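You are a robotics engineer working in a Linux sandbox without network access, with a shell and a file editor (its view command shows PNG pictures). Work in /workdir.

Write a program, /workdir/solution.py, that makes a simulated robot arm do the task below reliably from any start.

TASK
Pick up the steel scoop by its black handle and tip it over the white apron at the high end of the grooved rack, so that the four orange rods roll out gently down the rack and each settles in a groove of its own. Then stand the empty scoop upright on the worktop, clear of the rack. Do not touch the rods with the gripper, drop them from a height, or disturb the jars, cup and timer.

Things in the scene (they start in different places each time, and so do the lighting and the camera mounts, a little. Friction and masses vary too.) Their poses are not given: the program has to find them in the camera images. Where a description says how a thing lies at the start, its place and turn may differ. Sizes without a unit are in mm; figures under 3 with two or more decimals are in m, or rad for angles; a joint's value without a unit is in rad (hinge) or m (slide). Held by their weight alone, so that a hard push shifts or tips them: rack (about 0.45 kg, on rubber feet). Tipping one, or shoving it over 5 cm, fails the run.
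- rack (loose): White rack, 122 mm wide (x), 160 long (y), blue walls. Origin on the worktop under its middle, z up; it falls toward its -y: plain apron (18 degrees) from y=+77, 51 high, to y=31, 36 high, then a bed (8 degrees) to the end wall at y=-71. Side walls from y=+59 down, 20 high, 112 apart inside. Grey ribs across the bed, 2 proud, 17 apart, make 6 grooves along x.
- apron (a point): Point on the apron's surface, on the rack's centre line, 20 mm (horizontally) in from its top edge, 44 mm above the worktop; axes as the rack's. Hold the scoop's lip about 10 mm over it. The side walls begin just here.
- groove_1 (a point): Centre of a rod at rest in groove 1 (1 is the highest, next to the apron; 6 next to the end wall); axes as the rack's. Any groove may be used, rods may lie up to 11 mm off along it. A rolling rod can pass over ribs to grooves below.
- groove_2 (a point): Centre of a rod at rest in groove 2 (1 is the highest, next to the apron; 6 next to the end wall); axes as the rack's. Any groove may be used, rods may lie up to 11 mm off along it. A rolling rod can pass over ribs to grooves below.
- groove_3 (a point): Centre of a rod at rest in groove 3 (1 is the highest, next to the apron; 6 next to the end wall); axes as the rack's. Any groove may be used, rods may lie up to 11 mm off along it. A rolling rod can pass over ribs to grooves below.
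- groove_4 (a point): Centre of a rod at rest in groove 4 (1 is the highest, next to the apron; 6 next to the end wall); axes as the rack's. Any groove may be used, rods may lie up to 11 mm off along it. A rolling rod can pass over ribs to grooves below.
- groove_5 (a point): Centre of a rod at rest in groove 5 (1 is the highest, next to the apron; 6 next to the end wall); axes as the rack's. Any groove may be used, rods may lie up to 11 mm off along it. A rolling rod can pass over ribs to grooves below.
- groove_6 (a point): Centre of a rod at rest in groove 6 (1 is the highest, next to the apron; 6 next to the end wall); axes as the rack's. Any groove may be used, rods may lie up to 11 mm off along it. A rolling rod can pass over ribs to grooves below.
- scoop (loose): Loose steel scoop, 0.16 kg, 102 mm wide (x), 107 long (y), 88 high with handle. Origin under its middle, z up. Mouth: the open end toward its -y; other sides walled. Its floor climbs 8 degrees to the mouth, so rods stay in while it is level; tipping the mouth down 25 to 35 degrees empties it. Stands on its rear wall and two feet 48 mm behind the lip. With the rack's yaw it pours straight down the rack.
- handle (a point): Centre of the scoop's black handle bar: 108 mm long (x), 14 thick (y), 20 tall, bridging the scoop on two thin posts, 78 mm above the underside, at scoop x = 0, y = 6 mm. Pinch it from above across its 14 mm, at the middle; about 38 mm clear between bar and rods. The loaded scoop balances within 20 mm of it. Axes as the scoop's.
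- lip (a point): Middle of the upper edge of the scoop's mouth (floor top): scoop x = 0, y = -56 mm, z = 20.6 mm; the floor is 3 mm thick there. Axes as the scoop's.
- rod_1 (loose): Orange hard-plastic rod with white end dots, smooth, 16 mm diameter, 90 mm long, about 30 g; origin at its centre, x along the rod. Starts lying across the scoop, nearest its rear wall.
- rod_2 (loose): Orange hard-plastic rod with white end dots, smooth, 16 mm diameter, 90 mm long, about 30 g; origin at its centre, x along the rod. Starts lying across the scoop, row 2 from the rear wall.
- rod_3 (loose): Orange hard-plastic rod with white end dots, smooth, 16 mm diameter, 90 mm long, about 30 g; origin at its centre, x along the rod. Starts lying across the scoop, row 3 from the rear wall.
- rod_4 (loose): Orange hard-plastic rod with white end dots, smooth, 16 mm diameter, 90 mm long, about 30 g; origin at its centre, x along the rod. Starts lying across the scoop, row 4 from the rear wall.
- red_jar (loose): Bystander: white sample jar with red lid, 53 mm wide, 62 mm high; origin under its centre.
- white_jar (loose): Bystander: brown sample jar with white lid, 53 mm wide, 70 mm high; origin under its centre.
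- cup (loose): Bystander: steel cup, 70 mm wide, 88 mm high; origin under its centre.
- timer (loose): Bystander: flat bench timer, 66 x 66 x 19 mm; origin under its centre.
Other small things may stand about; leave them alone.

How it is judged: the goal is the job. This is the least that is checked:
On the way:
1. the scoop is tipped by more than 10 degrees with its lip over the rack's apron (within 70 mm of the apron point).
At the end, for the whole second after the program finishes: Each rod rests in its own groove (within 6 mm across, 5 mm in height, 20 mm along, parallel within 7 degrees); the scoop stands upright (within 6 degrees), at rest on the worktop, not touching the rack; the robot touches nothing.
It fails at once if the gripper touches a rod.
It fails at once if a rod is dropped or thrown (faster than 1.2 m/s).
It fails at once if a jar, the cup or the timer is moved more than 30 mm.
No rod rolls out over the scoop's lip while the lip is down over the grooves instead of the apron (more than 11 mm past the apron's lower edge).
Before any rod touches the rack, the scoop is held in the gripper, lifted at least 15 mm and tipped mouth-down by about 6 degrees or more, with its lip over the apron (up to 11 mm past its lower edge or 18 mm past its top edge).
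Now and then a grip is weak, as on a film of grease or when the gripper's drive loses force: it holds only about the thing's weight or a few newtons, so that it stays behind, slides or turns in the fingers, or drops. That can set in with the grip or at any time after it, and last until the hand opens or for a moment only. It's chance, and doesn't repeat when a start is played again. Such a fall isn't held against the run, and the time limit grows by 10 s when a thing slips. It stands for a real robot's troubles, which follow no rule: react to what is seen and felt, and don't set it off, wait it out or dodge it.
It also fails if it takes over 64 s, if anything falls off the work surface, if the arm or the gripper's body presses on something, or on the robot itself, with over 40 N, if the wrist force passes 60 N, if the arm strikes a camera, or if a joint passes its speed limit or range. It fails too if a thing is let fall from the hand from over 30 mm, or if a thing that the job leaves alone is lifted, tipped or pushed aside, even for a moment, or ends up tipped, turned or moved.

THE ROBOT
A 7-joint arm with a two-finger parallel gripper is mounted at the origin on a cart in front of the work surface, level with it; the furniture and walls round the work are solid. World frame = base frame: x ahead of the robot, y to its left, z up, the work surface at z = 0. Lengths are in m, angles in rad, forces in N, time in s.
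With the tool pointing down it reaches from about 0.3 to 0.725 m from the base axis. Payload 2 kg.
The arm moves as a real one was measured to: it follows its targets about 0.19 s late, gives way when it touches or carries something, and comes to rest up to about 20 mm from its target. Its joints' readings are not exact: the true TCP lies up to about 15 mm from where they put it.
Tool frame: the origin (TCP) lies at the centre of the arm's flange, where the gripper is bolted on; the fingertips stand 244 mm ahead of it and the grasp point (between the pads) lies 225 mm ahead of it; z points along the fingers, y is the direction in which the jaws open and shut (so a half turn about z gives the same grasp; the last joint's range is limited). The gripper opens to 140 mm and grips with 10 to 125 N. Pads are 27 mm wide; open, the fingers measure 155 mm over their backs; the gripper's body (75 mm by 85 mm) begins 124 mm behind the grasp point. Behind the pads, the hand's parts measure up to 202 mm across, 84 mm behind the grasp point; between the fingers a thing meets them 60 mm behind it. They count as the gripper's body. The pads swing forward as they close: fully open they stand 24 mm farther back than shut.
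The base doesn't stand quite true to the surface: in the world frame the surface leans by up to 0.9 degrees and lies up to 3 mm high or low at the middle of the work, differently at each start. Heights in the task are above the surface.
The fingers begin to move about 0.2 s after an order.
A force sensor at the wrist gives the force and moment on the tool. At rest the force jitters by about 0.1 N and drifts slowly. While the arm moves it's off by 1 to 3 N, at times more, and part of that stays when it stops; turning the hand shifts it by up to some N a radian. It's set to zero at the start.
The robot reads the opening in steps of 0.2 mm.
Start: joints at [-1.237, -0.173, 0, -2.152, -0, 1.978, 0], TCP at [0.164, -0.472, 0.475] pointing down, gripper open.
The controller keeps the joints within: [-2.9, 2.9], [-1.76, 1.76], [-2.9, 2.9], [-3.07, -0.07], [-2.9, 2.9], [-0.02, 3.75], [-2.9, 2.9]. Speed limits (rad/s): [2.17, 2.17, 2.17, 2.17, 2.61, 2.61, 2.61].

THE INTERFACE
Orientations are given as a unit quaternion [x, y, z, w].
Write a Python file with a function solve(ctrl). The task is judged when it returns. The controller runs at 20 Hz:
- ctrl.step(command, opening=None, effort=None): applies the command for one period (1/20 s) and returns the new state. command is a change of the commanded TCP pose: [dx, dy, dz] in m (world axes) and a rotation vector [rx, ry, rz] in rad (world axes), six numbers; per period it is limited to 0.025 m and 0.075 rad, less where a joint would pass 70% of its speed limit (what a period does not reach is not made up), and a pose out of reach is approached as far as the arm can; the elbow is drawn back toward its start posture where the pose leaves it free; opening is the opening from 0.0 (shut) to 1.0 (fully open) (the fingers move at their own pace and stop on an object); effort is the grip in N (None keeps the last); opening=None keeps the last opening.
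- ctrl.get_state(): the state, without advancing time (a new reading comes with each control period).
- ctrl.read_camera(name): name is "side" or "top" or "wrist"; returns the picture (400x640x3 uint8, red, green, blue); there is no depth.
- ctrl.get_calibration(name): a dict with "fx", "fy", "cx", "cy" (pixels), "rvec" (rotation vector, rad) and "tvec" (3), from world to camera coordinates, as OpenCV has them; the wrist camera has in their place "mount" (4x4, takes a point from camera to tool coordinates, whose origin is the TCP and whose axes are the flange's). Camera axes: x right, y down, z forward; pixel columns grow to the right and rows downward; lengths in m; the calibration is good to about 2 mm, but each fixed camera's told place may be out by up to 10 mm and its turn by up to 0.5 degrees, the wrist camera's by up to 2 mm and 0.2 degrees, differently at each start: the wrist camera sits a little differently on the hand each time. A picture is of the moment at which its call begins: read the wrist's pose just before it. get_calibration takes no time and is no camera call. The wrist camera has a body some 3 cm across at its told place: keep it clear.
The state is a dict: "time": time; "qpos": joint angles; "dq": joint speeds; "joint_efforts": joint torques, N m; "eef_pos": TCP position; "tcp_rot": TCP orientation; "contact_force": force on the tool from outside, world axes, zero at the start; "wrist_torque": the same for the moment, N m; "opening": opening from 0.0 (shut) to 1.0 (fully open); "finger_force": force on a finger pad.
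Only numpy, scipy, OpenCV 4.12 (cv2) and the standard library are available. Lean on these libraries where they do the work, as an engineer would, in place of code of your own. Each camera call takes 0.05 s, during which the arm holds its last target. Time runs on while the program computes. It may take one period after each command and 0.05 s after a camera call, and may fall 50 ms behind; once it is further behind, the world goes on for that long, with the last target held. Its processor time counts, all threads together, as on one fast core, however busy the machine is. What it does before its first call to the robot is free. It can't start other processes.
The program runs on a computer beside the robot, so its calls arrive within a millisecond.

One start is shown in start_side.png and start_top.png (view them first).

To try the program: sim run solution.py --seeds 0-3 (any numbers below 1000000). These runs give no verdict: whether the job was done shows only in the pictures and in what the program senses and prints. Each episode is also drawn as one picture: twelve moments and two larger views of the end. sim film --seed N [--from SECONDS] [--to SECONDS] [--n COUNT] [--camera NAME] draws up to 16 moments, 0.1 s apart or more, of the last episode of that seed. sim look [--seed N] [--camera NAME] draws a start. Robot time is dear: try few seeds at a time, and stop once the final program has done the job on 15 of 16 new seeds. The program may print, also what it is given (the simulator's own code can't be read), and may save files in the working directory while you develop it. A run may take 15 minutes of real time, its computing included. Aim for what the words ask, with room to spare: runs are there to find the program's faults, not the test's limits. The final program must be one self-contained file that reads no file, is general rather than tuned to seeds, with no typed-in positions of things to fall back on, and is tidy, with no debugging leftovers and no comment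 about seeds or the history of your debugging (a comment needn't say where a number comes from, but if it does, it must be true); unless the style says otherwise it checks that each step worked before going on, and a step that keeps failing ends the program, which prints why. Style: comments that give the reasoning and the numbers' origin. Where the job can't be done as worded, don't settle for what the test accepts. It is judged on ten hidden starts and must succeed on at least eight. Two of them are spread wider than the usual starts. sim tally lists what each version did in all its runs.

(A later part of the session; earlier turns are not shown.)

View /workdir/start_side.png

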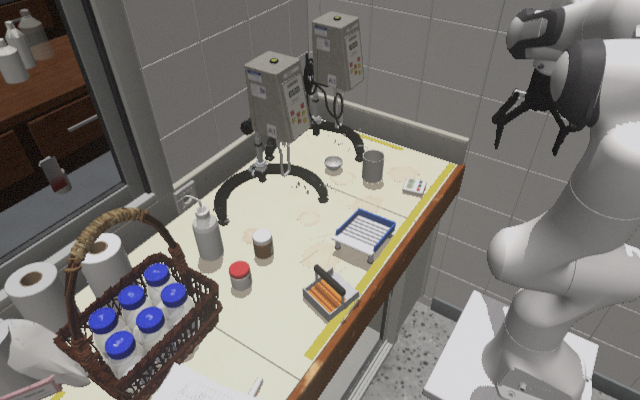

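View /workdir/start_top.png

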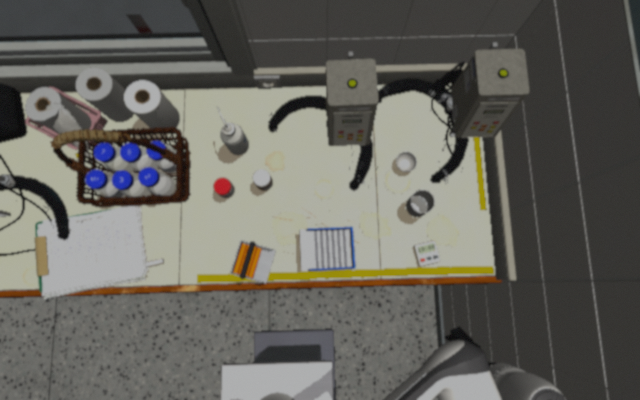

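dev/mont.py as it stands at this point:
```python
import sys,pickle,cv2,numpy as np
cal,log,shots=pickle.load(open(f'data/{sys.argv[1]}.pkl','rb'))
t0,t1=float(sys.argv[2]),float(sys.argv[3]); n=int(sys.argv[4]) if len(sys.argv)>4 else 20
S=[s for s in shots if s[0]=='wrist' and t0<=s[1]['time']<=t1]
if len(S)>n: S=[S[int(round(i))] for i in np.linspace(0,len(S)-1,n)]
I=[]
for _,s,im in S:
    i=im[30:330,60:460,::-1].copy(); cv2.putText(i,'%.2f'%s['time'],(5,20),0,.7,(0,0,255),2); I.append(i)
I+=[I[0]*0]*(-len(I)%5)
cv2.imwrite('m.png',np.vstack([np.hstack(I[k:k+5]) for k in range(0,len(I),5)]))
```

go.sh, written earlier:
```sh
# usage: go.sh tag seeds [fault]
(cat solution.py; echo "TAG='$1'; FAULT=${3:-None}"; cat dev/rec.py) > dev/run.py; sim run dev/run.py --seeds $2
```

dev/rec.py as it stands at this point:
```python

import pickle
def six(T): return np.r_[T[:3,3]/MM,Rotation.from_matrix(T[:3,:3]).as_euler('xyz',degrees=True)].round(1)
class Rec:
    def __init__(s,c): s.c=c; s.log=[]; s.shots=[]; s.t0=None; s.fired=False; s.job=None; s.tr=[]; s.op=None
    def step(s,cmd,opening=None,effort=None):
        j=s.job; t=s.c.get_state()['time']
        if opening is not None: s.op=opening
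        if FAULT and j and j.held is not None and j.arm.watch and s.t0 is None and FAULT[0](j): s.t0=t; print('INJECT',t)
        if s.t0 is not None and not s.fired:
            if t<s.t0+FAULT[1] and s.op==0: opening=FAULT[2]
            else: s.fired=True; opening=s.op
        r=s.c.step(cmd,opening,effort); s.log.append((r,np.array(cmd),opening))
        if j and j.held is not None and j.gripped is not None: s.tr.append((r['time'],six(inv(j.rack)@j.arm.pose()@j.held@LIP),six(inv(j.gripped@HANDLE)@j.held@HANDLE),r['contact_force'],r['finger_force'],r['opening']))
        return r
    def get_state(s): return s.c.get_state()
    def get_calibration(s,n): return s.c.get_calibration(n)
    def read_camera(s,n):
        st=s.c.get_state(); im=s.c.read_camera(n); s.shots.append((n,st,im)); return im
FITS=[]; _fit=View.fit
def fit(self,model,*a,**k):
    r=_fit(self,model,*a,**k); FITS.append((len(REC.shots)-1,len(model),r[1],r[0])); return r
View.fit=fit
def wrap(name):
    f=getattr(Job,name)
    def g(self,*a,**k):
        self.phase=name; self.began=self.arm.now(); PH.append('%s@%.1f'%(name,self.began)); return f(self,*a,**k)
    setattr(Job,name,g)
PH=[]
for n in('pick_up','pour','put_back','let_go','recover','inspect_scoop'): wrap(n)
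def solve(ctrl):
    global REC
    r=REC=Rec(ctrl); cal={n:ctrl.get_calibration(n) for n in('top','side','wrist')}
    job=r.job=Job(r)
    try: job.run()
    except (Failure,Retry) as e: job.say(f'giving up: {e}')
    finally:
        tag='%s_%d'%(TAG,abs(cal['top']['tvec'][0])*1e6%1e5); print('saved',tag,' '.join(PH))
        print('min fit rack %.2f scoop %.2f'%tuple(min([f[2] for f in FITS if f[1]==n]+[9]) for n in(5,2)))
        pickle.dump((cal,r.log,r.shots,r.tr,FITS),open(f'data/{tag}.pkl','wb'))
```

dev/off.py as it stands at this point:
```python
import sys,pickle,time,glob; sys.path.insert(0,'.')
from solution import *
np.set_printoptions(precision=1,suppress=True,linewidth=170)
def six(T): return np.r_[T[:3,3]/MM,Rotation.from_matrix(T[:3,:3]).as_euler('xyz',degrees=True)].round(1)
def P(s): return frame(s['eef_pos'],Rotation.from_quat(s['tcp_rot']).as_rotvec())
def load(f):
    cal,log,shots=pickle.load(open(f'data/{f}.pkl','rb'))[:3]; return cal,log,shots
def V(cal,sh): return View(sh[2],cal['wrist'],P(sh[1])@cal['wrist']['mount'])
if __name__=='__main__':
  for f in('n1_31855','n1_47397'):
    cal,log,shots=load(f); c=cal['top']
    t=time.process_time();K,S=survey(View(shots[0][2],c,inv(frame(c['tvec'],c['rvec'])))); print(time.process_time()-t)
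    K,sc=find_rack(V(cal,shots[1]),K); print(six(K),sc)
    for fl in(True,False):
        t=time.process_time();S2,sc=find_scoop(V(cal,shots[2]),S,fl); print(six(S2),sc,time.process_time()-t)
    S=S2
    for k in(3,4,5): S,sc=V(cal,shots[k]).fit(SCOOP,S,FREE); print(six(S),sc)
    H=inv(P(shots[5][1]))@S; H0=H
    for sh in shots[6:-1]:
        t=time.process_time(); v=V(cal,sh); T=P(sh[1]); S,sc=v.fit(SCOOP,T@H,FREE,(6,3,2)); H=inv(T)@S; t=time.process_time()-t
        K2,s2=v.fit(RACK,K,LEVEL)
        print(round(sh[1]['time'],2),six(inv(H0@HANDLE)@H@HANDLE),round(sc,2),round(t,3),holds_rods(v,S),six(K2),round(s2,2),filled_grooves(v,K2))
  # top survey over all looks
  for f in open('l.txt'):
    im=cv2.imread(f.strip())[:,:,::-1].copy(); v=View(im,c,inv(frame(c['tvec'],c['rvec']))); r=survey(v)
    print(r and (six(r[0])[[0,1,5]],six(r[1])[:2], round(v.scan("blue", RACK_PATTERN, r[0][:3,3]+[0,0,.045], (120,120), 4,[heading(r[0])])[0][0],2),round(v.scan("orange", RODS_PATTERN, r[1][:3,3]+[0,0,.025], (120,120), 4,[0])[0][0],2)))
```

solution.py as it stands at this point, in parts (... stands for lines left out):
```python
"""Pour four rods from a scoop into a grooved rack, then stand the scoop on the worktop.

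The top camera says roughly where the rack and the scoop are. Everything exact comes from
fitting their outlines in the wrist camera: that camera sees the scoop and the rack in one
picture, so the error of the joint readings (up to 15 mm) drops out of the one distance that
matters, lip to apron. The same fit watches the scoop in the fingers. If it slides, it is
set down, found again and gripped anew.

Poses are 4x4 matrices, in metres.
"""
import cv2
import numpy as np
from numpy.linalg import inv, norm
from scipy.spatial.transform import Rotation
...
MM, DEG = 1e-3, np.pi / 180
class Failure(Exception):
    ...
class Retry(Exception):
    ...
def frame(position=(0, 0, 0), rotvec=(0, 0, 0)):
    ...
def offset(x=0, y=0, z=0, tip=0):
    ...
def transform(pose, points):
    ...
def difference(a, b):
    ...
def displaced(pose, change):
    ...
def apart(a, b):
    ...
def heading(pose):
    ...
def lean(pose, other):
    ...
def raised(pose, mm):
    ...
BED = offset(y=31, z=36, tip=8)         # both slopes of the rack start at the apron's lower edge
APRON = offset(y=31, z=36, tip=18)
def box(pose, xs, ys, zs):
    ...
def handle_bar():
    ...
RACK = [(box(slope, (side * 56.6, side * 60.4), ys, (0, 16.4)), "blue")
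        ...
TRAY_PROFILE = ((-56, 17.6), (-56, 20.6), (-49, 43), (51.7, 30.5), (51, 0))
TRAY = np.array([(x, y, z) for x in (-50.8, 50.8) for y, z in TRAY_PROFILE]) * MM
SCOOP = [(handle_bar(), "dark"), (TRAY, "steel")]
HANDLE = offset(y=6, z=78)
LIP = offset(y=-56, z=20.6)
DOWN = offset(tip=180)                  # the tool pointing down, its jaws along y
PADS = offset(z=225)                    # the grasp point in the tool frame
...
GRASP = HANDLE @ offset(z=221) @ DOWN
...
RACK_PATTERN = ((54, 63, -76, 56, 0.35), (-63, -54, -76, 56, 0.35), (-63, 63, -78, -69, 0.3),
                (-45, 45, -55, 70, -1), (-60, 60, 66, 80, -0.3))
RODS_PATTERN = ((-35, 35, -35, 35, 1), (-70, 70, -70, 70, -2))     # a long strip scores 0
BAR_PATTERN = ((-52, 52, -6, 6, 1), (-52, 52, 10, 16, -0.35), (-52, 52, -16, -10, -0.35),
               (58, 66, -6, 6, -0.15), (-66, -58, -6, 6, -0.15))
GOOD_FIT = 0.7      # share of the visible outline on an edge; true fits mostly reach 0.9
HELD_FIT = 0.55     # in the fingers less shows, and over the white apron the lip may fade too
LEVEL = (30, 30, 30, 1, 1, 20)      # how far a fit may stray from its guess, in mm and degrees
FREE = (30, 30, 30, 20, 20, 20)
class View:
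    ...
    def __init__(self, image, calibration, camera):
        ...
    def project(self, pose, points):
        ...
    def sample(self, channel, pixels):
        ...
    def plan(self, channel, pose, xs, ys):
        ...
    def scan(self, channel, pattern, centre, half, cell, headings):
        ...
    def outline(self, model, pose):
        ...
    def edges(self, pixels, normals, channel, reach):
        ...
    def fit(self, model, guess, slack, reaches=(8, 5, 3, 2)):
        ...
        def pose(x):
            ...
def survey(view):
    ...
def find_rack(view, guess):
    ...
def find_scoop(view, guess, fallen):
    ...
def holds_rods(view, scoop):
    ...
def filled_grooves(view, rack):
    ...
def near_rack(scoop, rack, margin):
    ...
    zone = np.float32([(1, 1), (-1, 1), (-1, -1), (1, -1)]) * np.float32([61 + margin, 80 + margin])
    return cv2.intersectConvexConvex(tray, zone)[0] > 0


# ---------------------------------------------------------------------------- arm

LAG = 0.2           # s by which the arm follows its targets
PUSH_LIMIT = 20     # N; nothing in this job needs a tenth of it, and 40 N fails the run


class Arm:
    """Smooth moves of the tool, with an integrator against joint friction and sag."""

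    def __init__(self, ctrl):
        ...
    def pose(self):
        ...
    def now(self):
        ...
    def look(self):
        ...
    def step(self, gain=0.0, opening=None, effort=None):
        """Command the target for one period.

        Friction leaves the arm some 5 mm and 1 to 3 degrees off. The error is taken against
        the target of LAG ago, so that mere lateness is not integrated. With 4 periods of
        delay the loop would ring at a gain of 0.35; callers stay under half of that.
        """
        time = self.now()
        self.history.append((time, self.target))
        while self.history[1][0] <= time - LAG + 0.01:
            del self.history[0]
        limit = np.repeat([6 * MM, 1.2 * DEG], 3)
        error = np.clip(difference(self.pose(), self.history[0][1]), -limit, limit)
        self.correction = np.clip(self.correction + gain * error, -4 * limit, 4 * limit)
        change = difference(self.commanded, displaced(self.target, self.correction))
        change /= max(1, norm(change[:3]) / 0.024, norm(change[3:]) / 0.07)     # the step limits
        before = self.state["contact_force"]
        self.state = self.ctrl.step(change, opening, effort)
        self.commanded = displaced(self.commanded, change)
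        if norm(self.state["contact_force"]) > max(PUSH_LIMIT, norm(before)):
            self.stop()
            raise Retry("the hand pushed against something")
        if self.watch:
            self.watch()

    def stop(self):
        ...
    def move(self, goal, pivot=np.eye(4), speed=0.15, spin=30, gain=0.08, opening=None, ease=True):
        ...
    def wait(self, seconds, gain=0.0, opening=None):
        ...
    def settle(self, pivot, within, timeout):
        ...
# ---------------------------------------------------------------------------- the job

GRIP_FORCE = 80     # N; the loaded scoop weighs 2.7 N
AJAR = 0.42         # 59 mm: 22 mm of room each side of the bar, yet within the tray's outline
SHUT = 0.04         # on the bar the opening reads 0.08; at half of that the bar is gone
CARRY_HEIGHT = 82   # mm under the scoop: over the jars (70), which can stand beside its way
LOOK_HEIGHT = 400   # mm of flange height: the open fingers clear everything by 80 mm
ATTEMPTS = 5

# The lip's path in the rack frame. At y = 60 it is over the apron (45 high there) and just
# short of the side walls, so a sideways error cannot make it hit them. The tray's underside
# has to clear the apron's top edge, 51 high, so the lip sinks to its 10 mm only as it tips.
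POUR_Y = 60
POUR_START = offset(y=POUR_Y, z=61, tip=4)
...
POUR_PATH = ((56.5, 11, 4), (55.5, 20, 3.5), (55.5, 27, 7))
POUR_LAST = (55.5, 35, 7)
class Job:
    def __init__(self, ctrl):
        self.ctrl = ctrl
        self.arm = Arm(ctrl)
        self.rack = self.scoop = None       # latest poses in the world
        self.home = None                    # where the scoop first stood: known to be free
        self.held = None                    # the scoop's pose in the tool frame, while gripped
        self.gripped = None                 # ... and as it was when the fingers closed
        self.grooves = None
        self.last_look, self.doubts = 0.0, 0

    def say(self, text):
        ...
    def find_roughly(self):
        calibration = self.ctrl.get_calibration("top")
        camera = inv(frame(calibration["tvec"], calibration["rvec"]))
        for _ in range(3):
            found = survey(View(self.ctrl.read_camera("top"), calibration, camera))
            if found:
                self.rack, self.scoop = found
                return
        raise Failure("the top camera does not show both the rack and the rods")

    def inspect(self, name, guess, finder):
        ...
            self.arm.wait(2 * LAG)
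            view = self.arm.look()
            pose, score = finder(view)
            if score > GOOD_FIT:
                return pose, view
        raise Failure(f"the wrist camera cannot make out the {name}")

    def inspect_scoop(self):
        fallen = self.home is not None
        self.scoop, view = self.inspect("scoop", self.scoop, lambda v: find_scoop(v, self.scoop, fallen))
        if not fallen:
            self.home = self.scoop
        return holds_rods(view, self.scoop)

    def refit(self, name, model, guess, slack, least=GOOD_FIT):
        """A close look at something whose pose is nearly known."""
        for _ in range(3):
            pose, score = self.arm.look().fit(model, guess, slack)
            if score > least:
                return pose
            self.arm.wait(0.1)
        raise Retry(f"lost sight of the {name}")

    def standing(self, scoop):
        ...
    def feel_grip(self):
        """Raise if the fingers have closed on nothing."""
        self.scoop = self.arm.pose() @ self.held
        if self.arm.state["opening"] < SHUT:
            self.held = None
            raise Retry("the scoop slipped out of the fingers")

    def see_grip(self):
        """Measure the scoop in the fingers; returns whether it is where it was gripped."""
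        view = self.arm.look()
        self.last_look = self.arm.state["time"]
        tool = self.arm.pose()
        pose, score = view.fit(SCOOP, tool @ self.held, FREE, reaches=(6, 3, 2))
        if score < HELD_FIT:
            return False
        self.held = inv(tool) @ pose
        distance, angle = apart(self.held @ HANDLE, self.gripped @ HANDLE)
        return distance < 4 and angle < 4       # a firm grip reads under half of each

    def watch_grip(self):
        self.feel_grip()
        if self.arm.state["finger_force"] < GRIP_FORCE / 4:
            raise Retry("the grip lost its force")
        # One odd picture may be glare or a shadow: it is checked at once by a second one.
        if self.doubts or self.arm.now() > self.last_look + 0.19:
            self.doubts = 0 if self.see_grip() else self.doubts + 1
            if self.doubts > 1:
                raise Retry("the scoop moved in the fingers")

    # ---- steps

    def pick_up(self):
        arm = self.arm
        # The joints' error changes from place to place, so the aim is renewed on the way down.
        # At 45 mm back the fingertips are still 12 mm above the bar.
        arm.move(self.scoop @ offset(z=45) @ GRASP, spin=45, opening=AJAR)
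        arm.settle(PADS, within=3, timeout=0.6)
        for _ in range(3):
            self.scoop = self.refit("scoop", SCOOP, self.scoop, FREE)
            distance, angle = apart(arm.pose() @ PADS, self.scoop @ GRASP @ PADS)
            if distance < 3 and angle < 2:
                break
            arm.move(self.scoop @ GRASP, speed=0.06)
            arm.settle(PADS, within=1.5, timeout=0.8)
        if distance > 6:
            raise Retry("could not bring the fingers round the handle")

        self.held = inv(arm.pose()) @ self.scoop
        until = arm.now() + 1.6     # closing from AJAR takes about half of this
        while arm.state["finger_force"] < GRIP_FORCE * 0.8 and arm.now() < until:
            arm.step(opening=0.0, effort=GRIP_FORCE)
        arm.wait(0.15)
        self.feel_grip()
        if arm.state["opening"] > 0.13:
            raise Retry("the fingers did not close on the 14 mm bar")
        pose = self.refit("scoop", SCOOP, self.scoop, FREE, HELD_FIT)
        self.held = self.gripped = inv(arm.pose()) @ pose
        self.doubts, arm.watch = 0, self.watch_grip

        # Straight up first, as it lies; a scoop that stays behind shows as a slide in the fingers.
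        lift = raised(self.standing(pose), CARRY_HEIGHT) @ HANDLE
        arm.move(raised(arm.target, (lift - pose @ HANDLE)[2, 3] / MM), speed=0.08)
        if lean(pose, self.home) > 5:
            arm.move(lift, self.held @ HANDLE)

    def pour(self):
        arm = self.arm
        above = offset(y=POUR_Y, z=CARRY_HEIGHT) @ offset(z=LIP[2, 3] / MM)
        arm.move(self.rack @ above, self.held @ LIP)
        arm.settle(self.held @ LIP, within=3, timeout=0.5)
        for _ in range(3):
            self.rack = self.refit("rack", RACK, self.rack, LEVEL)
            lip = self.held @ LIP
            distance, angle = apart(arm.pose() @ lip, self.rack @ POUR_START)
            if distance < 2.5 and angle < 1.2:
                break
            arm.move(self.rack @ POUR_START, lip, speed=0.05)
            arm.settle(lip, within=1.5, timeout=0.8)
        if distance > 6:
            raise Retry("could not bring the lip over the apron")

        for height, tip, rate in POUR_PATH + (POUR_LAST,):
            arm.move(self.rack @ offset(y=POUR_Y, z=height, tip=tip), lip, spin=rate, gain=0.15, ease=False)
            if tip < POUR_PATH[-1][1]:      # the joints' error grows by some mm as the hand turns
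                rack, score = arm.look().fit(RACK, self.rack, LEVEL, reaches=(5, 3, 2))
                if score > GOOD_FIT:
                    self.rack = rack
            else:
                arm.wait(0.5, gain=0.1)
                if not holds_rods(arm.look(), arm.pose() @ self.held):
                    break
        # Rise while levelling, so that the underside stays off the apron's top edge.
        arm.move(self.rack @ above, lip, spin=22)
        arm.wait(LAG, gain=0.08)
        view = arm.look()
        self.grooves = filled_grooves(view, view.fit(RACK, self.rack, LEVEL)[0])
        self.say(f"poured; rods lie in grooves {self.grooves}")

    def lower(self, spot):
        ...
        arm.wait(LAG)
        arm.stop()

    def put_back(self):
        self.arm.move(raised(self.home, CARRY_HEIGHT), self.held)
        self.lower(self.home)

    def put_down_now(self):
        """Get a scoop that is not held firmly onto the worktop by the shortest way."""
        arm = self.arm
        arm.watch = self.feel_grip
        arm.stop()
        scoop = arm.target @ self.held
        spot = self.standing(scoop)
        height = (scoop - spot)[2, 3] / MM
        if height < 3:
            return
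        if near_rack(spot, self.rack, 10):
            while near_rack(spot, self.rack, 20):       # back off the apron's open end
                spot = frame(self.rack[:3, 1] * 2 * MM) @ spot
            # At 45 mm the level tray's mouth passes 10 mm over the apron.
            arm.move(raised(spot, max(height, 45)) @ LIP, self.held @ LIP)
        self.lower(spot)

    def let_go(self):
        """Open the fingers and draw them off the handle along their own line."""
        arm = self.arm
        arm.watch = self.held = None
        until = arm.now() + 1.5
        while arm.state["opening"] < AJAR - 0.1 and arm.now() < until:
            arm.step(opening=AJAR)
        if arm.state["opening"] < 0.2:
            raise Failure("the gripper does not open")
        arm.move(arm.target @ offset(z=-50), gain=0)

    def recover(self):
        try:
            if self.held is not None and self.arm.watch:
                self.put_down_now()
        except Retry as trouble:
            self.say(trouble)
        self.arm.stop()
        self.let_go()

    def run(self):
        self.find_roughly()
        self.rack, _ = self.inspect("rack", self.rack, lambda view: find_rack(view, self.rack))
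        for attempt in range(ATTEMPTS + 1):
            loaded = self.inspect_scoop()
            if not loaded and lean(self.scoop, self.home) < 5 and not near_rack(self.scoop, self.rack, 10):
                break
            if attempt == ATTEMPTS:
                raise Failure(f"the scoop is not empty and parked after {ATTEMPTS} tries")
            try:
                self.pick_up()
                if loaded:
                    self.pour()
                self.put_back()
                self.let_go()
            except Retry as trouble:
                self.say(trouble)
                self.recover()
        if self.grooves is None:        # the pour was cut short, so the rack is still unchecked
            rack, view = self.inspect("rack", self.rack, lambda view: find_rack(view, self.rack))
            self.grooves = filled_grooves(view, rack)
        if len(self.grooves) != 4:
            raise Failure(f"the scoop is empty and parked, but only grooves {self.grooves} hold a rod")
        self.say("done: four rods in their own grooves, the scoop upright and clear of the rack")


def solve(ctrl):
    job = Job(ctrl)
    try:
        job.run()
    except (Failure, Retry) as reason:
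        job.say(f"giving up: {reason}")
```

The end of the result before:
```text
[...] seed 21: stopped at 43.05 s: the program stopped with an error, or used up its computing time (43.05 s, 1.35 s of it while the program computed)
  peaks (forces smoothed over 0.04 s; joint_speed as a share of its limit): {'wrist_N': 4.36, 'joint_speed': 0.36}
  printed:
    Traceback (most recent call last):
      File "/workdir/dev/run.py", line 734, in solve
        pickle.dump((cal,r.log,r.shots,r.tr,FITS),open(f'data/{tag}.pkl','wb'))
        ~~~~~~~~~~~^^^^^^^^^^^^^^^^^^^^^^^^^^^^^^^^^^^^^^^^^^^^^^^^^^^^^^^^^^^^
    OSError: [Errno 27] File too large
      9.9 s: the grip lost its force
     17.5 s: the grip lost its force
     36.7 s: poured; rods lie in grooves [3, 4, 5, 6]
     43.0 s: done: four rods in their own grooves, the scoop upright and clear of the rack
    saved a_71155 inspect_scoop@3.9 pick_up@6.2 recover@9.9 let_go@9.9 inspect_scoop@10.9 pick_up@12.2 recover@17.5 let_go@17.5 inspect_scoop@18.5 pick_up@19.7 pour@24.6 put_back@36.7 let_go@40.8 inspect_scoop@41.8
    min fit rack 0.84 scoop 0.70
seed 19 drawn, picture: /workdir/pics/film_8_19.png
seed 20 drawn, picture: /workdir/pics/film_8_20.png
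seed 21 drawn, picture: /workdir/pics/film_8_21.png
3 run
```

```bash
cd /workdir; ls -la data; cat > dev/salv.py <<'E'
import pickle,numpy as np
np.set_printoptions(precision=2,suppress=True,linewidth=170)
for f,W in(('a_36641',[(13.6,15)]),('a_66546',[(10.5,11.5),(19.9,21)]),('a_71155',[(9,10.2),(16.9,17.8)])):
    u=pickle._Unpickler(open(f'data/{f}.pkl','rb'))
    try: u.load()
    except Exception as e: pass
    st=[x for m in u.metastack+[u.stack] for x in m]
    cal,log=st[0],st[1]; shots=[x for x in st if isinstance(x,tuple) and len(x)==3 and x[0] in('wrist','top')]
    pickle.dump((cal,log,shots),open(f'data/s{f}.pkl','wb')); print(f,len(log),len(shots))
    for a,b in W:
        for r,c,o in log:
            if a<=r['time']<=b: print(round(r['time'],2),round(r['finger_force'],1),round(r['opening'],3),r['contact_force'],round(r['eef_pos'][2],4),o)
        print()
E
python3 dev/salv.py; python3 dev/mont.py sa_66546 18.3 24 20
```

View /workdir/m.png

```text
total 267676
drwxr-xr-x 2 agent agent     4096 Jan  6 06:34 .
drwxr-xr-x 5 agent agent     4096 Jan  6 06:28 ..
-rw-r--r-- 1 agent agent 67108864 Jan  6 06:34 a_36641.pkl
-rw-r--r-- 1 agent agent 67108864 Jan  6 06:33 a_66546.pkl
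-rw-r--r-- 1 agent agent 67108864 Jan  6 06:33 a_71155.pkl
-rw-r--r-- 1 agent agent 25696236 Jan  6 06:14 n1_31855.pkl
-rw-r--r-- 1 agent agent 25696236 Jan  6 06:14 n1_47397.pkl
-rw-r--r-- 1 agent agent  2304887 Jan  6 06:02 p0.pkl
-rw-r--r-- 1 agent agent  9528241 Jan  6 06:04 p1_5003.pkl
-rw-r--r-- 1 agent agent  9528241 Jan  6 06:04 p1_5380.pkl
a_36641 675 86
13.61 79.0 0.081 [-0.81  0.27 -3.41] 0.351 None
13.66 79.0 0.081 [-0.6   0.33 -3.26] 0.3507 None
13.76 79.0 0.081 [-0.58  0.31 -3.24] 0.3498 None
13.81 79.0 0.081 [-0.63  0.25 -3.46] 0.3494 None
13.86 79.0 0.081 [-0.48  0.43 -3.2 ] 0.349 None
13.96 78.6 0.081 [-0.56  0.4  -2.97] 0.3484 None
14.01 20.0 0.096 [-1.02  0.16 -1.97] 0.3482 None
14.06 11.5 0.098 [-1.33 -0.25 -1.1 ] 0.3486 None
14.11 9.6 0.098 [-0.73  0.38 -0.75] 0.3492 None
14.16 9.8 0.098 [-0.48  0.05 -0.73] 0.3495 None
14.21 10.2 0.098 [-0.6  -0.83 -1.4 ] 0.3495 None
14.26 10.4 0.098 [ 0.11 -1.04 -1.44] 0.3495 None
14.31 10.4 0.098 [-0.43 -1.27 -1.17] 0.3496 None
14.36 10.6 0.098 [-1.15 -1.58 -1.17] 0.3499 None
14.41 67.5 0.077 [-1.01 -1.39  0.38] 0.3504 None
14.46 83.8 0.075 [-0.75 -0.91 -2.96] 0.3508 None
14.51 83.7 0.075 [-0.59 -0.79 -2.27] 0.3506 None
14.56 83.7 0.075 [-0.61  0.01 -3.54] 0.3502 None
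14.61 83.7 0.075 [-0.21  1.16 -3.22] 0.3495 None
14.66 83.7 0.075 [-0.06  0.91 -3.09] 0.3487 None
14.71 83.7 0.075 [-0.31  1.68 -3.34] 0.3479 None
14.76 83.7 0.075 [-0.32  1.38 -3.3 ] 0.347 None
14.81 83.7 0.075 [-0.02  1.41 -2.6 ] 0.3461 None
14.86 83.7 0.075 [-0.03  1.05 -2.58] 0.3447 None
14.91 83.7 0.075 [ 0.13 -0.16 -2.27] 0.3429 None
14.96 83.7 0.075 [ 0.02  1.05 -2.31] 0.3403 None

a_66546 859 86
10.53 78.7 0.081 [-0.49 -1.06 -3.4 ] 0.3398 None
10.58 78.7 0.081 [-0.7  -0.92 -2.37] 0.3467 None
10.68 78.7 0.081 [-1.   -0.27 -2.24] 0.36 None
10.73 78.7 0.081 [-0.87 -0.85 -1.79] 0.3655 None
10.78 78.7 0.081 [-1.06 -0.19 -2.13] 0.37 None
10.88 42.2 0.09 [-1.35 -0.66 -1.49] 0.3762 None
10.93 12.4 0.096 [-1.4  -0.22 -0.81] 0.3779 None
10.98 83.8 0.075 [-1.47 -0.17 -2.44] 0.3789 None
11.03 83.9 0.075 [-1.75 -1.07 -2.27] 0.379 None
11.08 83.9 0.075 [-1.73 -0.98 -2.57] 0.3789 None
11.13 83.9 0.075 [-1.63 -0.66 -2.52] 0.3785 None
11.18 83.9 0.075 [-1.39 -0.48 -1.97] 0.3777 None
11.23 83.9 0.075 [-1.58 -0.23 -1.93] 0.3764 None
11.28 83.9 0.075 [-1.56 -0.05 -1.48] 0.3742 None
11.33 83.9 0.075 [-1.59 -0.25 -1.32] 0.3711 None
11.38 83.9 0.075 [-1.11 -1.15 -1.17] 0.3671 None
11.43 83.9 0.075 [-1.09 -1.25 -1.9 ] 0.3621 None
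11.48 83.9 0.075 [-0.44 -1.12 -1.91] 0.3562 None

19.93 79.1 0.081 [-1.14 -0.4  -2.21] 0.3819 None
20.03 79.1 0.081 [-0.95 -0.18 -2.72] 0.382 None
20.08 79.1 0.081 [-1.22  0.15 -2.48] 0.3819 None
20.13 42.2 0.09 [-1.56  0.32 -2.55] 0.3818 None
20.23 83.7 0.077 [-1.31 -0.28 -3.28] 0.382 None
20.28 83.7 0.077 [-1.22  0.78 -2.83] 0.3822 None
20.33 83.7 0.077 [-1.14  1.28 -2.07] 0.3827 None
20.43 83.7 0.077 [-1.56 -0.14 -2.84] 0.3834 None
20.53 83.7 0.077 [-0.55 -0.36 -2.83] 0.3843 None
20.58 83.7 0.077 [-2.05 -3.53 -3.22] 0.3847 None
20.63 83.7 0.077 [-1.32 -5.16 -2.74] 0.3853 None
20.68 83.7 0.077 [-0.44 -2.97 -3.1 ] 0.3855 None
20.73 83.7 0.077 [-0.45 -1.97 -2.28] 0.3853 None
20.78 83.7 0.077 [-0.88 -0.28 -2.42] 0.3845 None
20.83 83.7 0.077 [-1.49 -0.1  -1.84] 0.383 None
20.88 83.7 0.077 [-2.49  0.13 -1.96] 0.3806 None
20.93 83.7 0.077 [-1.97 -0.44 -1.7 ] 0.377 None
20.98 83.7 0.077 [-1.63 -0.62 -1.47] 0.3725 None

a_71155 725 86
9.03 0.0 0.42 [-0.36  0.51 -0.07] 0.3058 None
9.13 0.0 0.42 [-0.25  0.5   0.06] 0.3064 0.0
9.18 0.0 0.42 [0.24 0.83 0.07] 0.3065 0.0
9.23 0.0 0.42 [0.19 0.79 0.05] 0.3065 0.0
9.28 0.0 0.42 [0.19 0.44 0.03] 0.3064 0.0
9.33 0.0 0.349 [ 0.05  0.42 -0.08] 0.3063 0.0
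9.38 0.0 0.261 [0.18 0.32 0.06] 0.3062 0.0
9.43 0.0 0.171 [0.02 0.27 0.07] 0.3061 0.0
9.48 48.8 0.088 [-2.6   0.62 13.07] 0.3061 0.0
9.53 78.8 0.081 [ 0.12  0.74 -1.77] 0.3065 0.0
9.58 79.0 0.081 [-0.68  0.52  0.07] 0.3064 None
9.63 79.2 0.081 [-0.77  0.29  1.18] 0.3063 None
9.68 79.3 0.081 [-0.52  0.59  1.51] 0.3063 None
9.78 20.8 0.094 [-0.51  0.73  0.01] 0.3061 None
9.88 18.4 0.096 [-0.55  0.89  0.36] 0.3061 None
9.93 18.3 0.096 [-0.46  0.65 -0.33] 0.3061 0.42
9.98 18.3 0.096 [-0.69  0.84 -0.87] 0.3062 0.42
10.03 18.3 0.096 [-0.49  0.7   0.08] 0.3061 0.42
10.08 18.3 0.096 [-0.47  0.69  0.12] 0.3061 0.42
10.13 0.0 0.166 [-0.53  0.55 -0.01] 0.3061 0.42
10.18 0.0 0.256 [-0.26  0.55  0.14] 0.3061 0.42

16.92 0.0 0.42 [-0.1   0.18  0.06] 0.3065 0.0
16.97 0.0 0.42 [-0.14  0.34  0.16] 0.3065 0.0
17.02 0.0 0.349 [-0.25  0.57  0.28] 0.3065 0.0
17.07 0.0 0.261 [0.05 0.39 0.11] 0.3065 0.0
17.12 0.0 0.171 [-0.13  0.41  0.23] 0.3065 0.0
17.17 48.7 0.088 [-2.8  -2.34 15.43] 0.3065 0.0
17.22 78.9 0.081 [-0.29  0.47 -1.5 ] 0.3073 0.0
17.27 78.9 0.081 [ 0.44  0.4  -2.73] 0.307 None
17.32 79.1 0.081 [ 0.05  0.26 -0.6 ] 0.3068 None
17.37 79.3 0.081 [-0.18 -0.04  0.12] 0.3068 None
17.47 14.3 0.096 [ 0.38 -0.06 -1.26] 0.3066 None
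17.52 9.1 0.098 [ 0.51  0.71 -0.59] 0.3066 0.42
17.57 8.4 0.098 [ 0.36  0.27 -0.48] 0.3066 0.42
17.62 8.3 0.098 [ 0.24  0.45 -0.55] 0.3066 0.42
17.67 8.3 0.098 [ 0.34  0.56 -0.65] 0.3066 0.42
17.72 0.0 0.169 [0.18 0.67 0.09] 0.3066 0.42
17.77 0.0 0.257 [0.11 0.38 0.1 ] 0.3066 0.42
```

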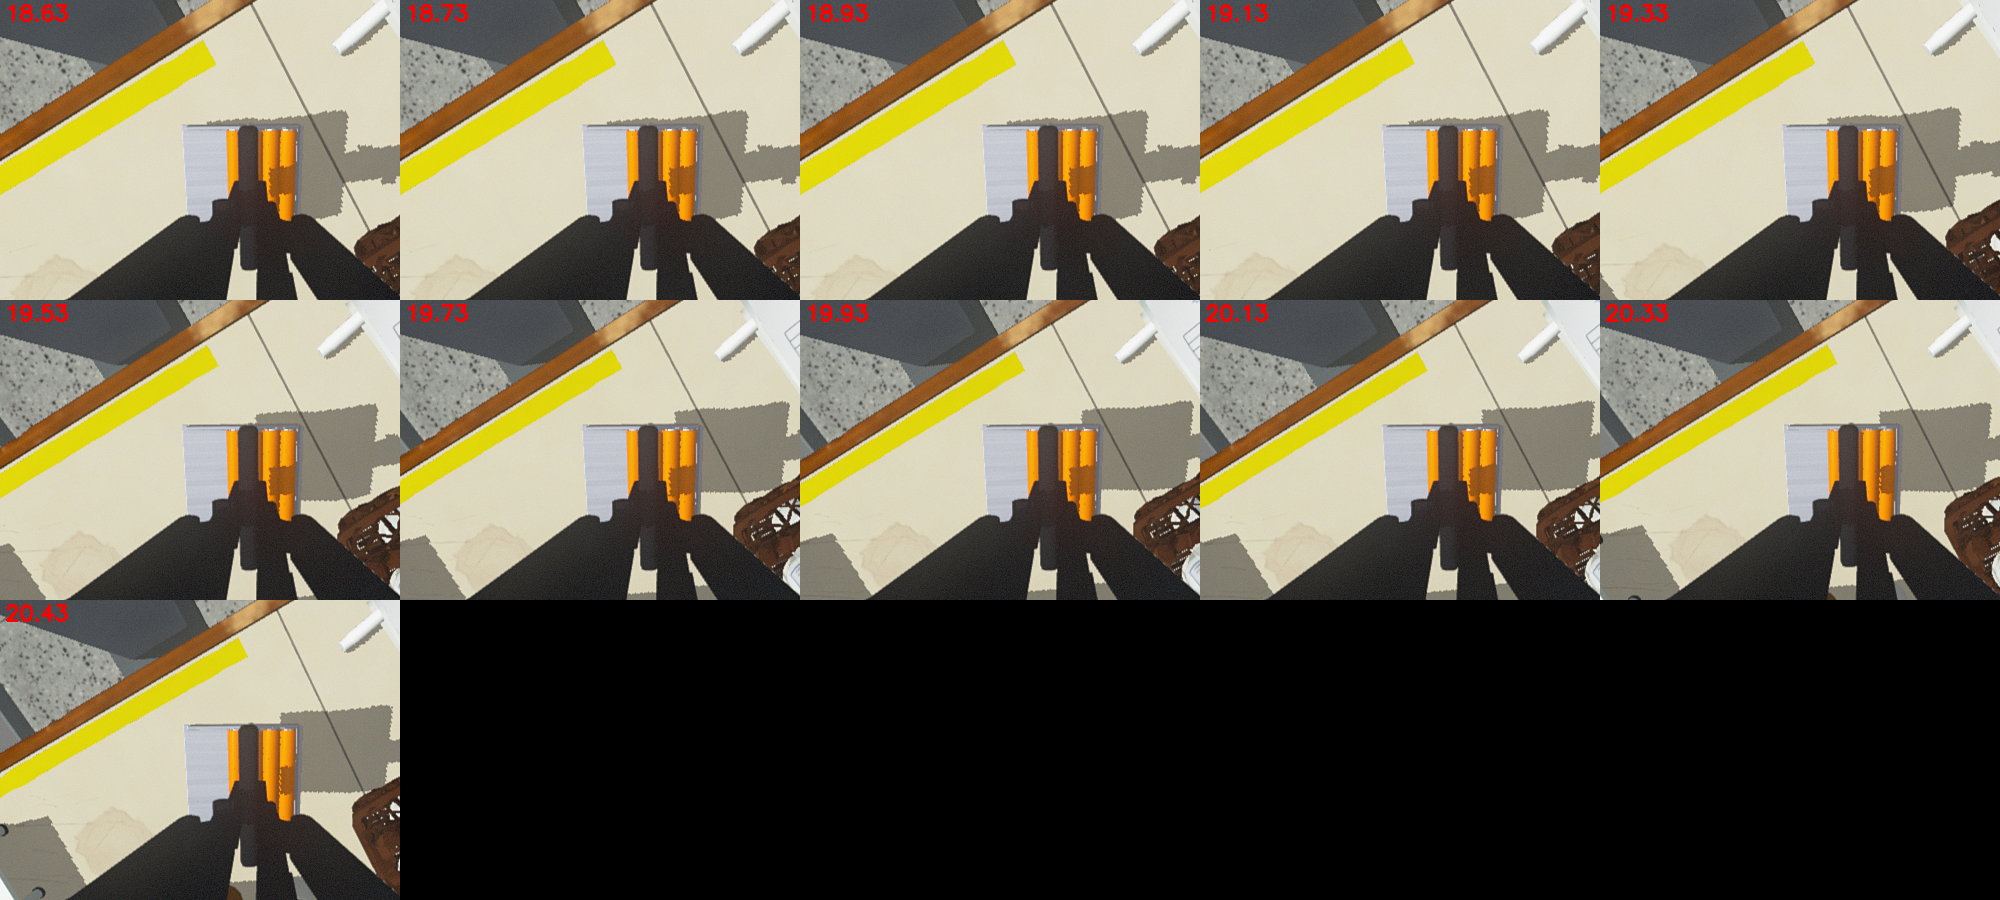

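```bash
cd /workdir; cat > dev/held.py <<'E'
import sys; sys.path.insert(0,'dev')
from off import *
for f,a,b in(('sa_36641',13,18.5),('sa_66546',10,14),('sa_66546',19.5,21)):
    cal,log,shots=load(f); H=inv(GRASP); print(f)
    for sh in shots[1:]:
        if a<sh[1]['time']<b and sh[1]['opening']<.2:
            v=V(cal,sh);T=P(sh[1]); S,sc=v.fit(SCOOP,T@H,FREE); H=inv(T)@S; print(round(sh[1]['time'],2),six(inv(HANDLE)@GRASP@H@HANDLE),round(sc,2),round(sh[1]['finger_force']))
E
python3 dev/held.py; rm data/a_*; sim film --seed 19 --from 13.6 --to 17.4 --n 16 --camera wrist
```

```text
sa_36641
13.06 [-3.  -1.4  0.8  0.8  0.5 -0.1] 0.72 79
13.26 [-3.1 -1.4  1.   0.7  0.5 -0.1] 0.73 79
13.46 [-3.1 -1.4  0.9  0.8  0.4 -0.1] 0.7 79
13.66 [-3.  -1.4  0.8  0.8  0.4 -0.1] 0.69 79
13.86 [-3.1 -1.4  0.8  0.8  0.4 -0.1] 0.69 79
sa_66546
10.18 [-2.9 -0.5  0.5  0.1  0.5  0. ] 0.94 79
10.38 [-2.9 -0.5  0.5  0.1  0.4  0. ] 0.96 79
10.58 [-3.3 -0.5  0.7  0.1 -0.   0.1] 0.92 79
10.78 [-3.4 -0.5  0.7  0.1 -0.2  0. ] 0.92 79
sa_66546
19.53 [-2.7 -0.5  0.2 -0.1 -0.2  0.1] 0.94 79
19.73 [-2.8 -0.5  0.2 -0.1 -0.3  0.1] 0.93 79
19.93 [-2.8 -0.5  0.2 -0.1 -0.4  0.1] 0.9 79
20.13 [-3.  -0.5  0.3 -0.  -0.5  0.1] 0.95 42
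20.33 [-2.7 -0.5 -4.4 -0.  -0.3  0. ] 0.9 84
20.43 [-2.8 -0.5 -4.3 -0.1 -0.4  0.1] 0.93 84
picture: /workdir/pics/part_0_19.png
```

View /workdir/pics/part_0_19.png

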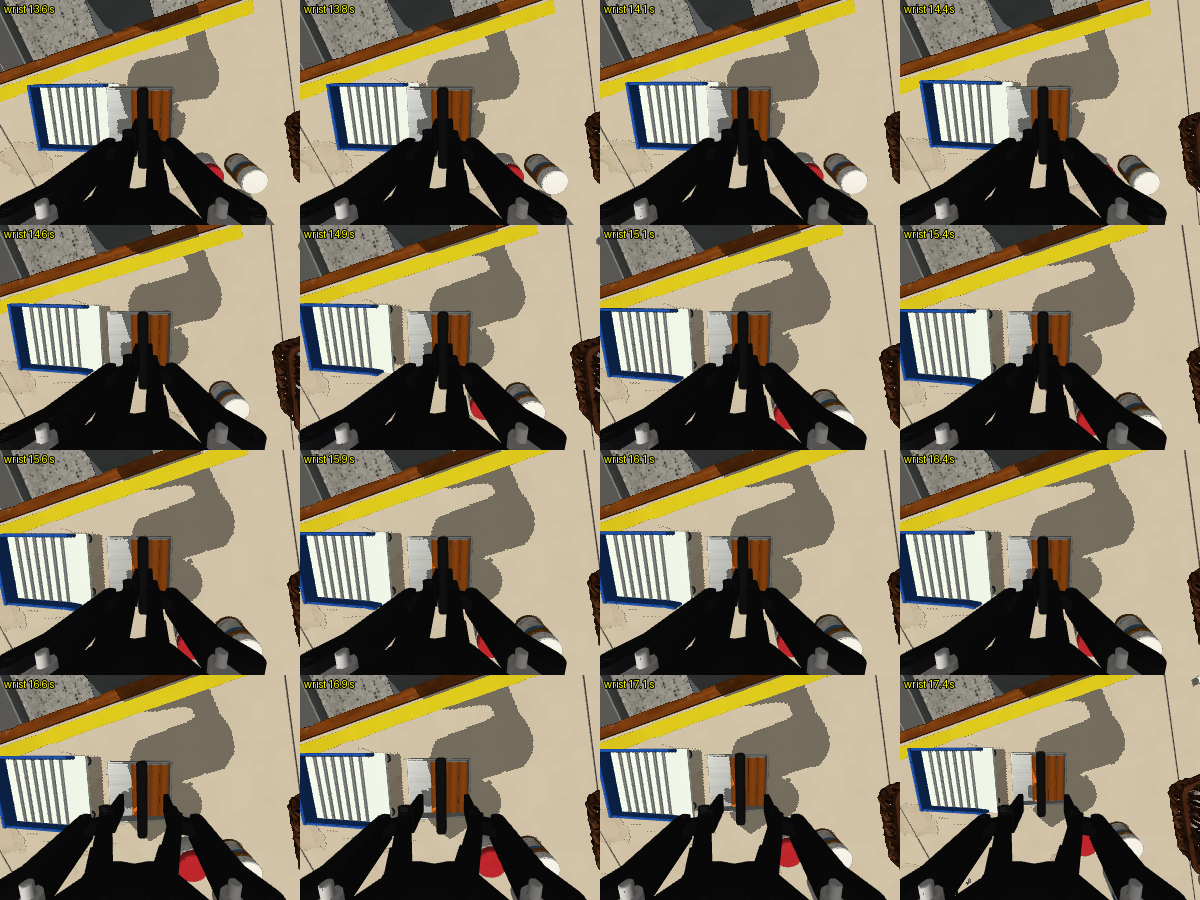

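```bash
cd /workdir; python3 - <<'E'
s=open('solution.py').read()
def rep(a,b):
    global s
    assert a in s,a
    s=s.replace(a,b)
def between(a,b,new):
    global s
    i=s.index(a); j=s.index(b,i); s=s[:i]+new+s[j:]
rep('''matters, lip to apron. The same fit watches the scoop in the fingers. If it slides, it is
set down, found again and gripped anew.''','''matters, lip to apron. The same fit watches the scoop in the fingers. A small slide is
measured and allowed for; after a large one, a fall, or a loss of grip force, the scoop is
set down or found where it fell, and gripped anew.''')
rep('''PUSH_LIMIT = 20     # N; nothing in this job needs a tenth of it, and 40 N fails the run''','''PUSH_LIMIT = 20     # N; half of what fails the run, and far more than the job needs''')
rep('''        if norm(self.state["contact_force"]) > max(PUSH_LIMIT, norm(before)):
''','''        # Twice over the limit, and growing: the fingers' closing gives a single short spike.
        if PUSH_LIMIT < norm(before) < norm(self.state["contact_force"]):
''')
rep("ATTEMPTS = 5","ATTEMPTS = 8        # about as many as the time limit has room for")
rep('''        self.grooves = None
''','''        self.loaded = True                  # whether rods were in it when last seen
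        self.grooves = None                 # the filled grooves, once they have been checked
''')
rep("# ... and as it was when the fingers closed","# ... and as it was when last known to be firm")
rep('''        return holds_rods(view, self.scoop)
''','''        self.loaded = holds_rods(view, self.scoop)
''')
between("    def see_grip","    def pick_up",'''    def see_grip(self):
        """Measure the scoop in the fingers; returns whether it could be made out."""
        view = self.arm.look()
        self.last_look = self.arm.state["time"]
        tool = self.arm.pose()
        pose, score = view.fit(SCOOP, tool @ self.held, FREE, reaches=(6, 3, 2))
        if score > HELD_FIT:
            self.held, self.scoop = inv(tool) @ pose, pose
        return score > HELD_FIT

    def moved_from(self, held, mm, degrees):
        distance, angle = apart(self.held @ HANDLE, held @ HANDLE)
        return distance > mm or angle > degrees

    def weak(self):
        return self.arm.state["finger_force"] < GRIP_FORCE / 2

    def watch_grip(self):
        self.feel_grip()
        if self.weak():
            raise Retry("the grip lost its force")
        # One odd picture may be glare or a shadow: it is checked at once by a second one.
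        # In a firm grip the fit stays within about 1 mm and 1 degree.
        if self.doubts or self.arm.now() > self.last_look + 0.19:
            steady = self.see_grip() and not self.moved_from(self.gripped, 3, 3)
            self.doubts = 0 if steady else self.doubts + 1
            if self.doubts > 1:
                raise Retry("the scoop moved in the fingers")

    def trust_grip(self):
        self.gripped, self.doubts, self.arm.watch = self.held, 0, self.watch_grip

    def grip_is_sound(self):
        """Follow a slipping scoop to where it stops, and judge whether it can be carried so."""
        self.arm.watch = self.feel_grip
        still = 0
        for _ in range(5):
            before = self.held
            self.arm.step()
            still = still + 1 if self.see_grip() and not self.moved_from(before, 1.5, 1.5) else 0
            if still == 2:
                break
        # 13 mm down, the bar's lower edge has reached the fingertips.
        return still == 2 and not self.weak() and not self.moved_from(inv(GRASP), 12, 6)

    # ---- steps

''')
between("    def pick_up","        for _ in range(3):",'''    def grip(self):
        arm = self.arm
        # The joints' error changes from place to place, so the aim is renewed on the way down.
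        # At 45 mm back the fingertips are still 12 mm above the bar.
        if apart(arm.pose() @ PADS, self.scoop @ GRASP @ PADS)[0] > 45:
            arm.move(self.scoop @ offset(z=45) @ GRASP, spin=45, opening=AJAR)
            arm.settle(PADS, within=3, timeout=0.6)
''')
between("        self.held = inv(arm.pose()) @ self.scoop\n","        for _ in range(3):\n            self.rack",'''        until = arm.now() + 1.2     # closing from AJAR takes 0.45 s
        while self.weak() and arm.now() < until:
            arm.step(opening=0.0, effort=GRIP_FORCE)
        arm.wait(0.15)
        if not SHUT < arm.state["opening"] < 0.13 or self.weak():
            raise Retry("the fingers did not close firmly on the bar")
        self.scoop = self.refit("scoop", SCOOP, self.scoop, FREE, HELD_FIT)
        self.held = inv(arm.pose()) @ self.scoop
        self.trust_grip()

    def lift(self):
        """Straight up, as it lies, then level. A scoop that stays behind shows as a slide."""
        scoop = self.arm.target @ self.held
        goal = raised(self.standing(scoop), CARRY_HEIGHT) @ HANDLE
        self.arm.move(raised(self.arm.target, (goal - scoop @ HANDLE)[2, 3] / MM), speed=0.08)
        if lean(scoop, self.home) > 5:
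            self.arm.move(goal, self.held @ HANDLE)

    def pour(self):
        arm = self.arm
        above = offset(y=POUR_Y, z=CARRY_HEIGHT + LIP[2, 3] / MM)
        x, y, _ = (inv(self.rack) @ arm.target @ self.held @ LIP)[:3, 3] / MM
        if np.hypot(x, y - POUR_Y) > 8 or self.fresh:     # else a slide interrupted the pour
            self.lift()
            arm.move(self.rack @ above, self.held @ LIP)
        arm.settle(self.held @ LIP, within=3, timeout=0.5)
''')
rep('''    def pour(self):
''','''    def pour(self, resuming):
''')
rep('''        if np.hypot(x, y - POUR_Y) > 8 or self.fresh:     # else a slide interrupted the pour
''','''        if not (resuming and np.hypot(x, y - POUR_Y) < 8):      # unless already over the apron
''')
rep('''                if not holds_rods(arm.look(), arm.pose() @ self.held):
                    break
''','''                self.loaded = holds_rods(arm.look(), arm.pose() @ self.held)
                if not self.loaded:
                    break
        else:
            raise Retry("rods are still in the scoop at 35 degrees")
''')
between("    def put_down_now","def solve",'''    def put_down_now(self):
        """Get a scoop that is not held firmly onto the worktop by a short way."""
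        arm = self.arm
        scoop = arm.target @ self.held
        spot = self.standing(scoop)
        height = (scoop - spot)[2, 3] / MM
        if height < 3:
            return
        if near_rack(spot, self.rack, 8):
            # Back off toward the first place: straight behind the apron there may be a jar.
            start, way = spot, np.r_[(self.home - spot)[:3, 3], 0, 0, 0]
            for share in np.linspace(0, 1, 101):
                spot = displaced(start, share * way)
                if not near_rack(spot, self.rack, 18):
                    break
            # At 45 mm the level tray's mouth passes 10 mm over the apron.
            arm.move(raised(spot, max(height, 45)) @ LIP, self.held @ LIP)
        self.lower(spot)

    def let_go(self):
        arm = self.arm
        arm.watch = self.held = None
        until = arm.now() + 1.5
        while arm.state["opening"] < AJAR - 0.05 and arm.now() < until:
            arm.step(opening=AJAR)
        if arm.state["opening"] < 0.2:
            raise Failure("the gripper does not open")

    def recover(self):
        """After trouble: keep the scoop if it is held well, else put it down and open the hand."""
        self.grooves = None
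        try:
            if self.held is not None:
                if self.grip_is_sound():
                    self.loaded = holds_rods(self.arm.look(), self.arm.pose() @ self.held)
                    self.say("it is held firmly again; going on with its new place in the fingers")
                    self.trust_grip()
                    return
                self.put_down_now()
        except Retry as trouble:
            self.say(trouble)
        self.let_go()

    def still_between_fingers(self):
        """Whether a scoop with rods in it stands ready to be gripped again on the spot."""
        view = self.arm.look()
        pose, score = view.fit(SCOOP, self.scoop, FREE)
        aside = (inv(self.arm.pose()) @ pose @ HANDLE)[:2, 3]
        if score < 0.85 or norm(aside) > 12 * MM or not holds_rods(view, pose):
            return False
        self.scoop = pose
        return True

    def parked(self):
        return lean(self.scoop, self.home) < 5 and not near_rack(self.scoop, self.rack, 8)

    def run(self):
        self.find_roughly()
        self.inspect_rack()
        self.inspect_scoop()
        for _ in range(ATTEMPTS):
            try:
                resuming = self.held is not None
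                if not resuming:
                    self.grip()
                if self.loaded:
                    self.pour(resuming)
                else:
                    self.lift()
                self.put_back()
                self.let_go()
            except Retry as trouble:
                self.say(trouble)
                self.recover()
                if self.held is not None or self.still_between_fingers():
                    continue
            self.arm.move(self.arm.target @ offset(z=-50), gain=0)      # off the bar, along the fingers
            self.inspect_scoop()
            if not self.loaded and self.parked():
                break
        else:
            if self.held is not None:
                self.arm.watch = None
                self.put_down_now()
                self.let_go()
            raise Failure(f"the scoop is not empty and parked after {ATTEMPTS} tries")
        if self.grooves is None:
            view = self.inspect_rack()
            self.grooves = filled_grooves(view, self.rack)
        if len(self.grooves) != 4:
            raise Failure(f"the scoop is empty and parked, but only grooves {self.grooves} hold a rod")
        self.say(f"done: rods in grooves {self.grooves}, the scoop upright and clear of the rack")


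''')
rep('''    def inspect_scoop(self):''','''    def inspect_rack(self):
        self.rack, view = self.inspect("rack", self.rack, lambda v: find_rack(v, self.rack))
        return view

    def inspect_scoop(self):''')
open('solution.py','w').write(s)
r=open('dev/rec.py').read()
r=r.replace("'pick_up'","'grip','lift','put_down_now'").replace("s.shots.append((n,st,im))","s.shots.append((n,st,im))")
r=r.replace("pickle.dump((cal,r.log,r.shots,","pickle.dump((cal,r.log,[(n,st,cv2.imencode('.jpg',im,[1,97,cv2.IMWRITE_JPEG_SAMPLING_FACTOR,cv2.IMWRITE_JPEG_SAMPLING_FACTOR_444])[1]) for n,st,im in r.shots],")
open('dev/rec.py','w').write(r)
o=open('dev/off.py').read()
o=o.replace("; return cal,log,shots","; return cal,log,[(n,s,im if im.ndim==3 else cv2.imdecode(im,1)) for n,s,im in shots]")
open('dev/off.py','w').write(o)
m=open('dev/mont.py').read()
m=m.replace("'rb'))","'rb'))[:3]").replace("    i=im[","    im=im if im.ndim==3 else cv2.imdecode(im,1)\n    i=im[")
open('dev/mont.py','w').write(m)
E
bash dev/go.sh b 13 "(lambda j:j.phase=='lift' and j.loaded and j.arm.now()>j.began+1.7,1,.25)";  bash dev/go.sh b 23 "(lambda j:j.loaded and apart(j.scoop@LIP,j.rack@offset(y=60,z=102))[0]<8,1,.25)"
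```

```text
seed 13: stopped at 64.00 s: out of time (64.0 s, 0.82 s of it while the program computed)
  peaks (forces smoothed over 0.04 s; joint_speed as a share of its limit): {'wrist_N': 14.62, 'joint_speed': 0.43}
  printed:
    INJECT 11.4
     11.7 s: the grip lost its force
     12.8 s: the scoop slipped out of the fingers
     21.3 s: the scoop moved in the fingers
     21.5 s: it is held firmly again; going on with its new place in the fingers
     22.0 s: the scoop moved in the fingers
     39.9 s: poured; rods lie in grooves []
     53.8 s: the scoop moved in the fingers
     54.1 s: it is held firmly again; going on with its new place in the fingers
     54.6 s: the scoop moved in the fingers
     55.0 s: it is held firmly again; going on with its new place in the fingers
     55.9 s: the scoop moved in the fingers
    saved b_28011 inspect_scoop@3.1 grip@5.7 pour@9.7 lift@9.7 recover@11.7 put_down_now@12.2 let_go@12.8 inspect_scoop@13.9 grip@15.0 pour@18.5 lift@18.5 recover@21.3 pour@21.5 recover@22.0 put_down_now@22.3 let_go@24.6 grip@25.1 pour@27.2 lift@27.2 put_back@39.9 let_go@44.4 inspect_scoop@45.4 grip@46.6 pour@50.4 lift@50.4 recover@53.8 pour@54.1 recover@54.6 pour@55.0 recover@55.9 put_down_now@56.1 let_go@58.3 grip@58.8 pour@60.8 lift@60.8
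    min fit rack 0.96 scoop 0.11
seed 13 drawn, picture: /workdir/pics/film_9_13.png
1 run
seed 23: ran (23.52 s, 1.87 s of it while the program computed)
  peaks (forces smoothed over 0.04 s; joint_speed as a share of its limit): {'wrist_N': 4.03, 'joint_speed': 0.31}
  printed:
    INJECT 15.175
     15.4 s: the scoop moved in the fingers
     16.5 s: the scoop slipped out of the fingers
     22.1 s: giving up: the wrist camera cannot make out the scoop
    saved b_90493 inspect_scoop@3.2 grip@5.6 pour@12.2 lift@12.2 recover@15.4 put_down_now@15.9 let_go@16.5 inspect_scoop@17.7
    min fit rack 0.99 scoop 0.02
seed 23 drawn, picture: /workdir/pics/film_10_23.png
1 run
```

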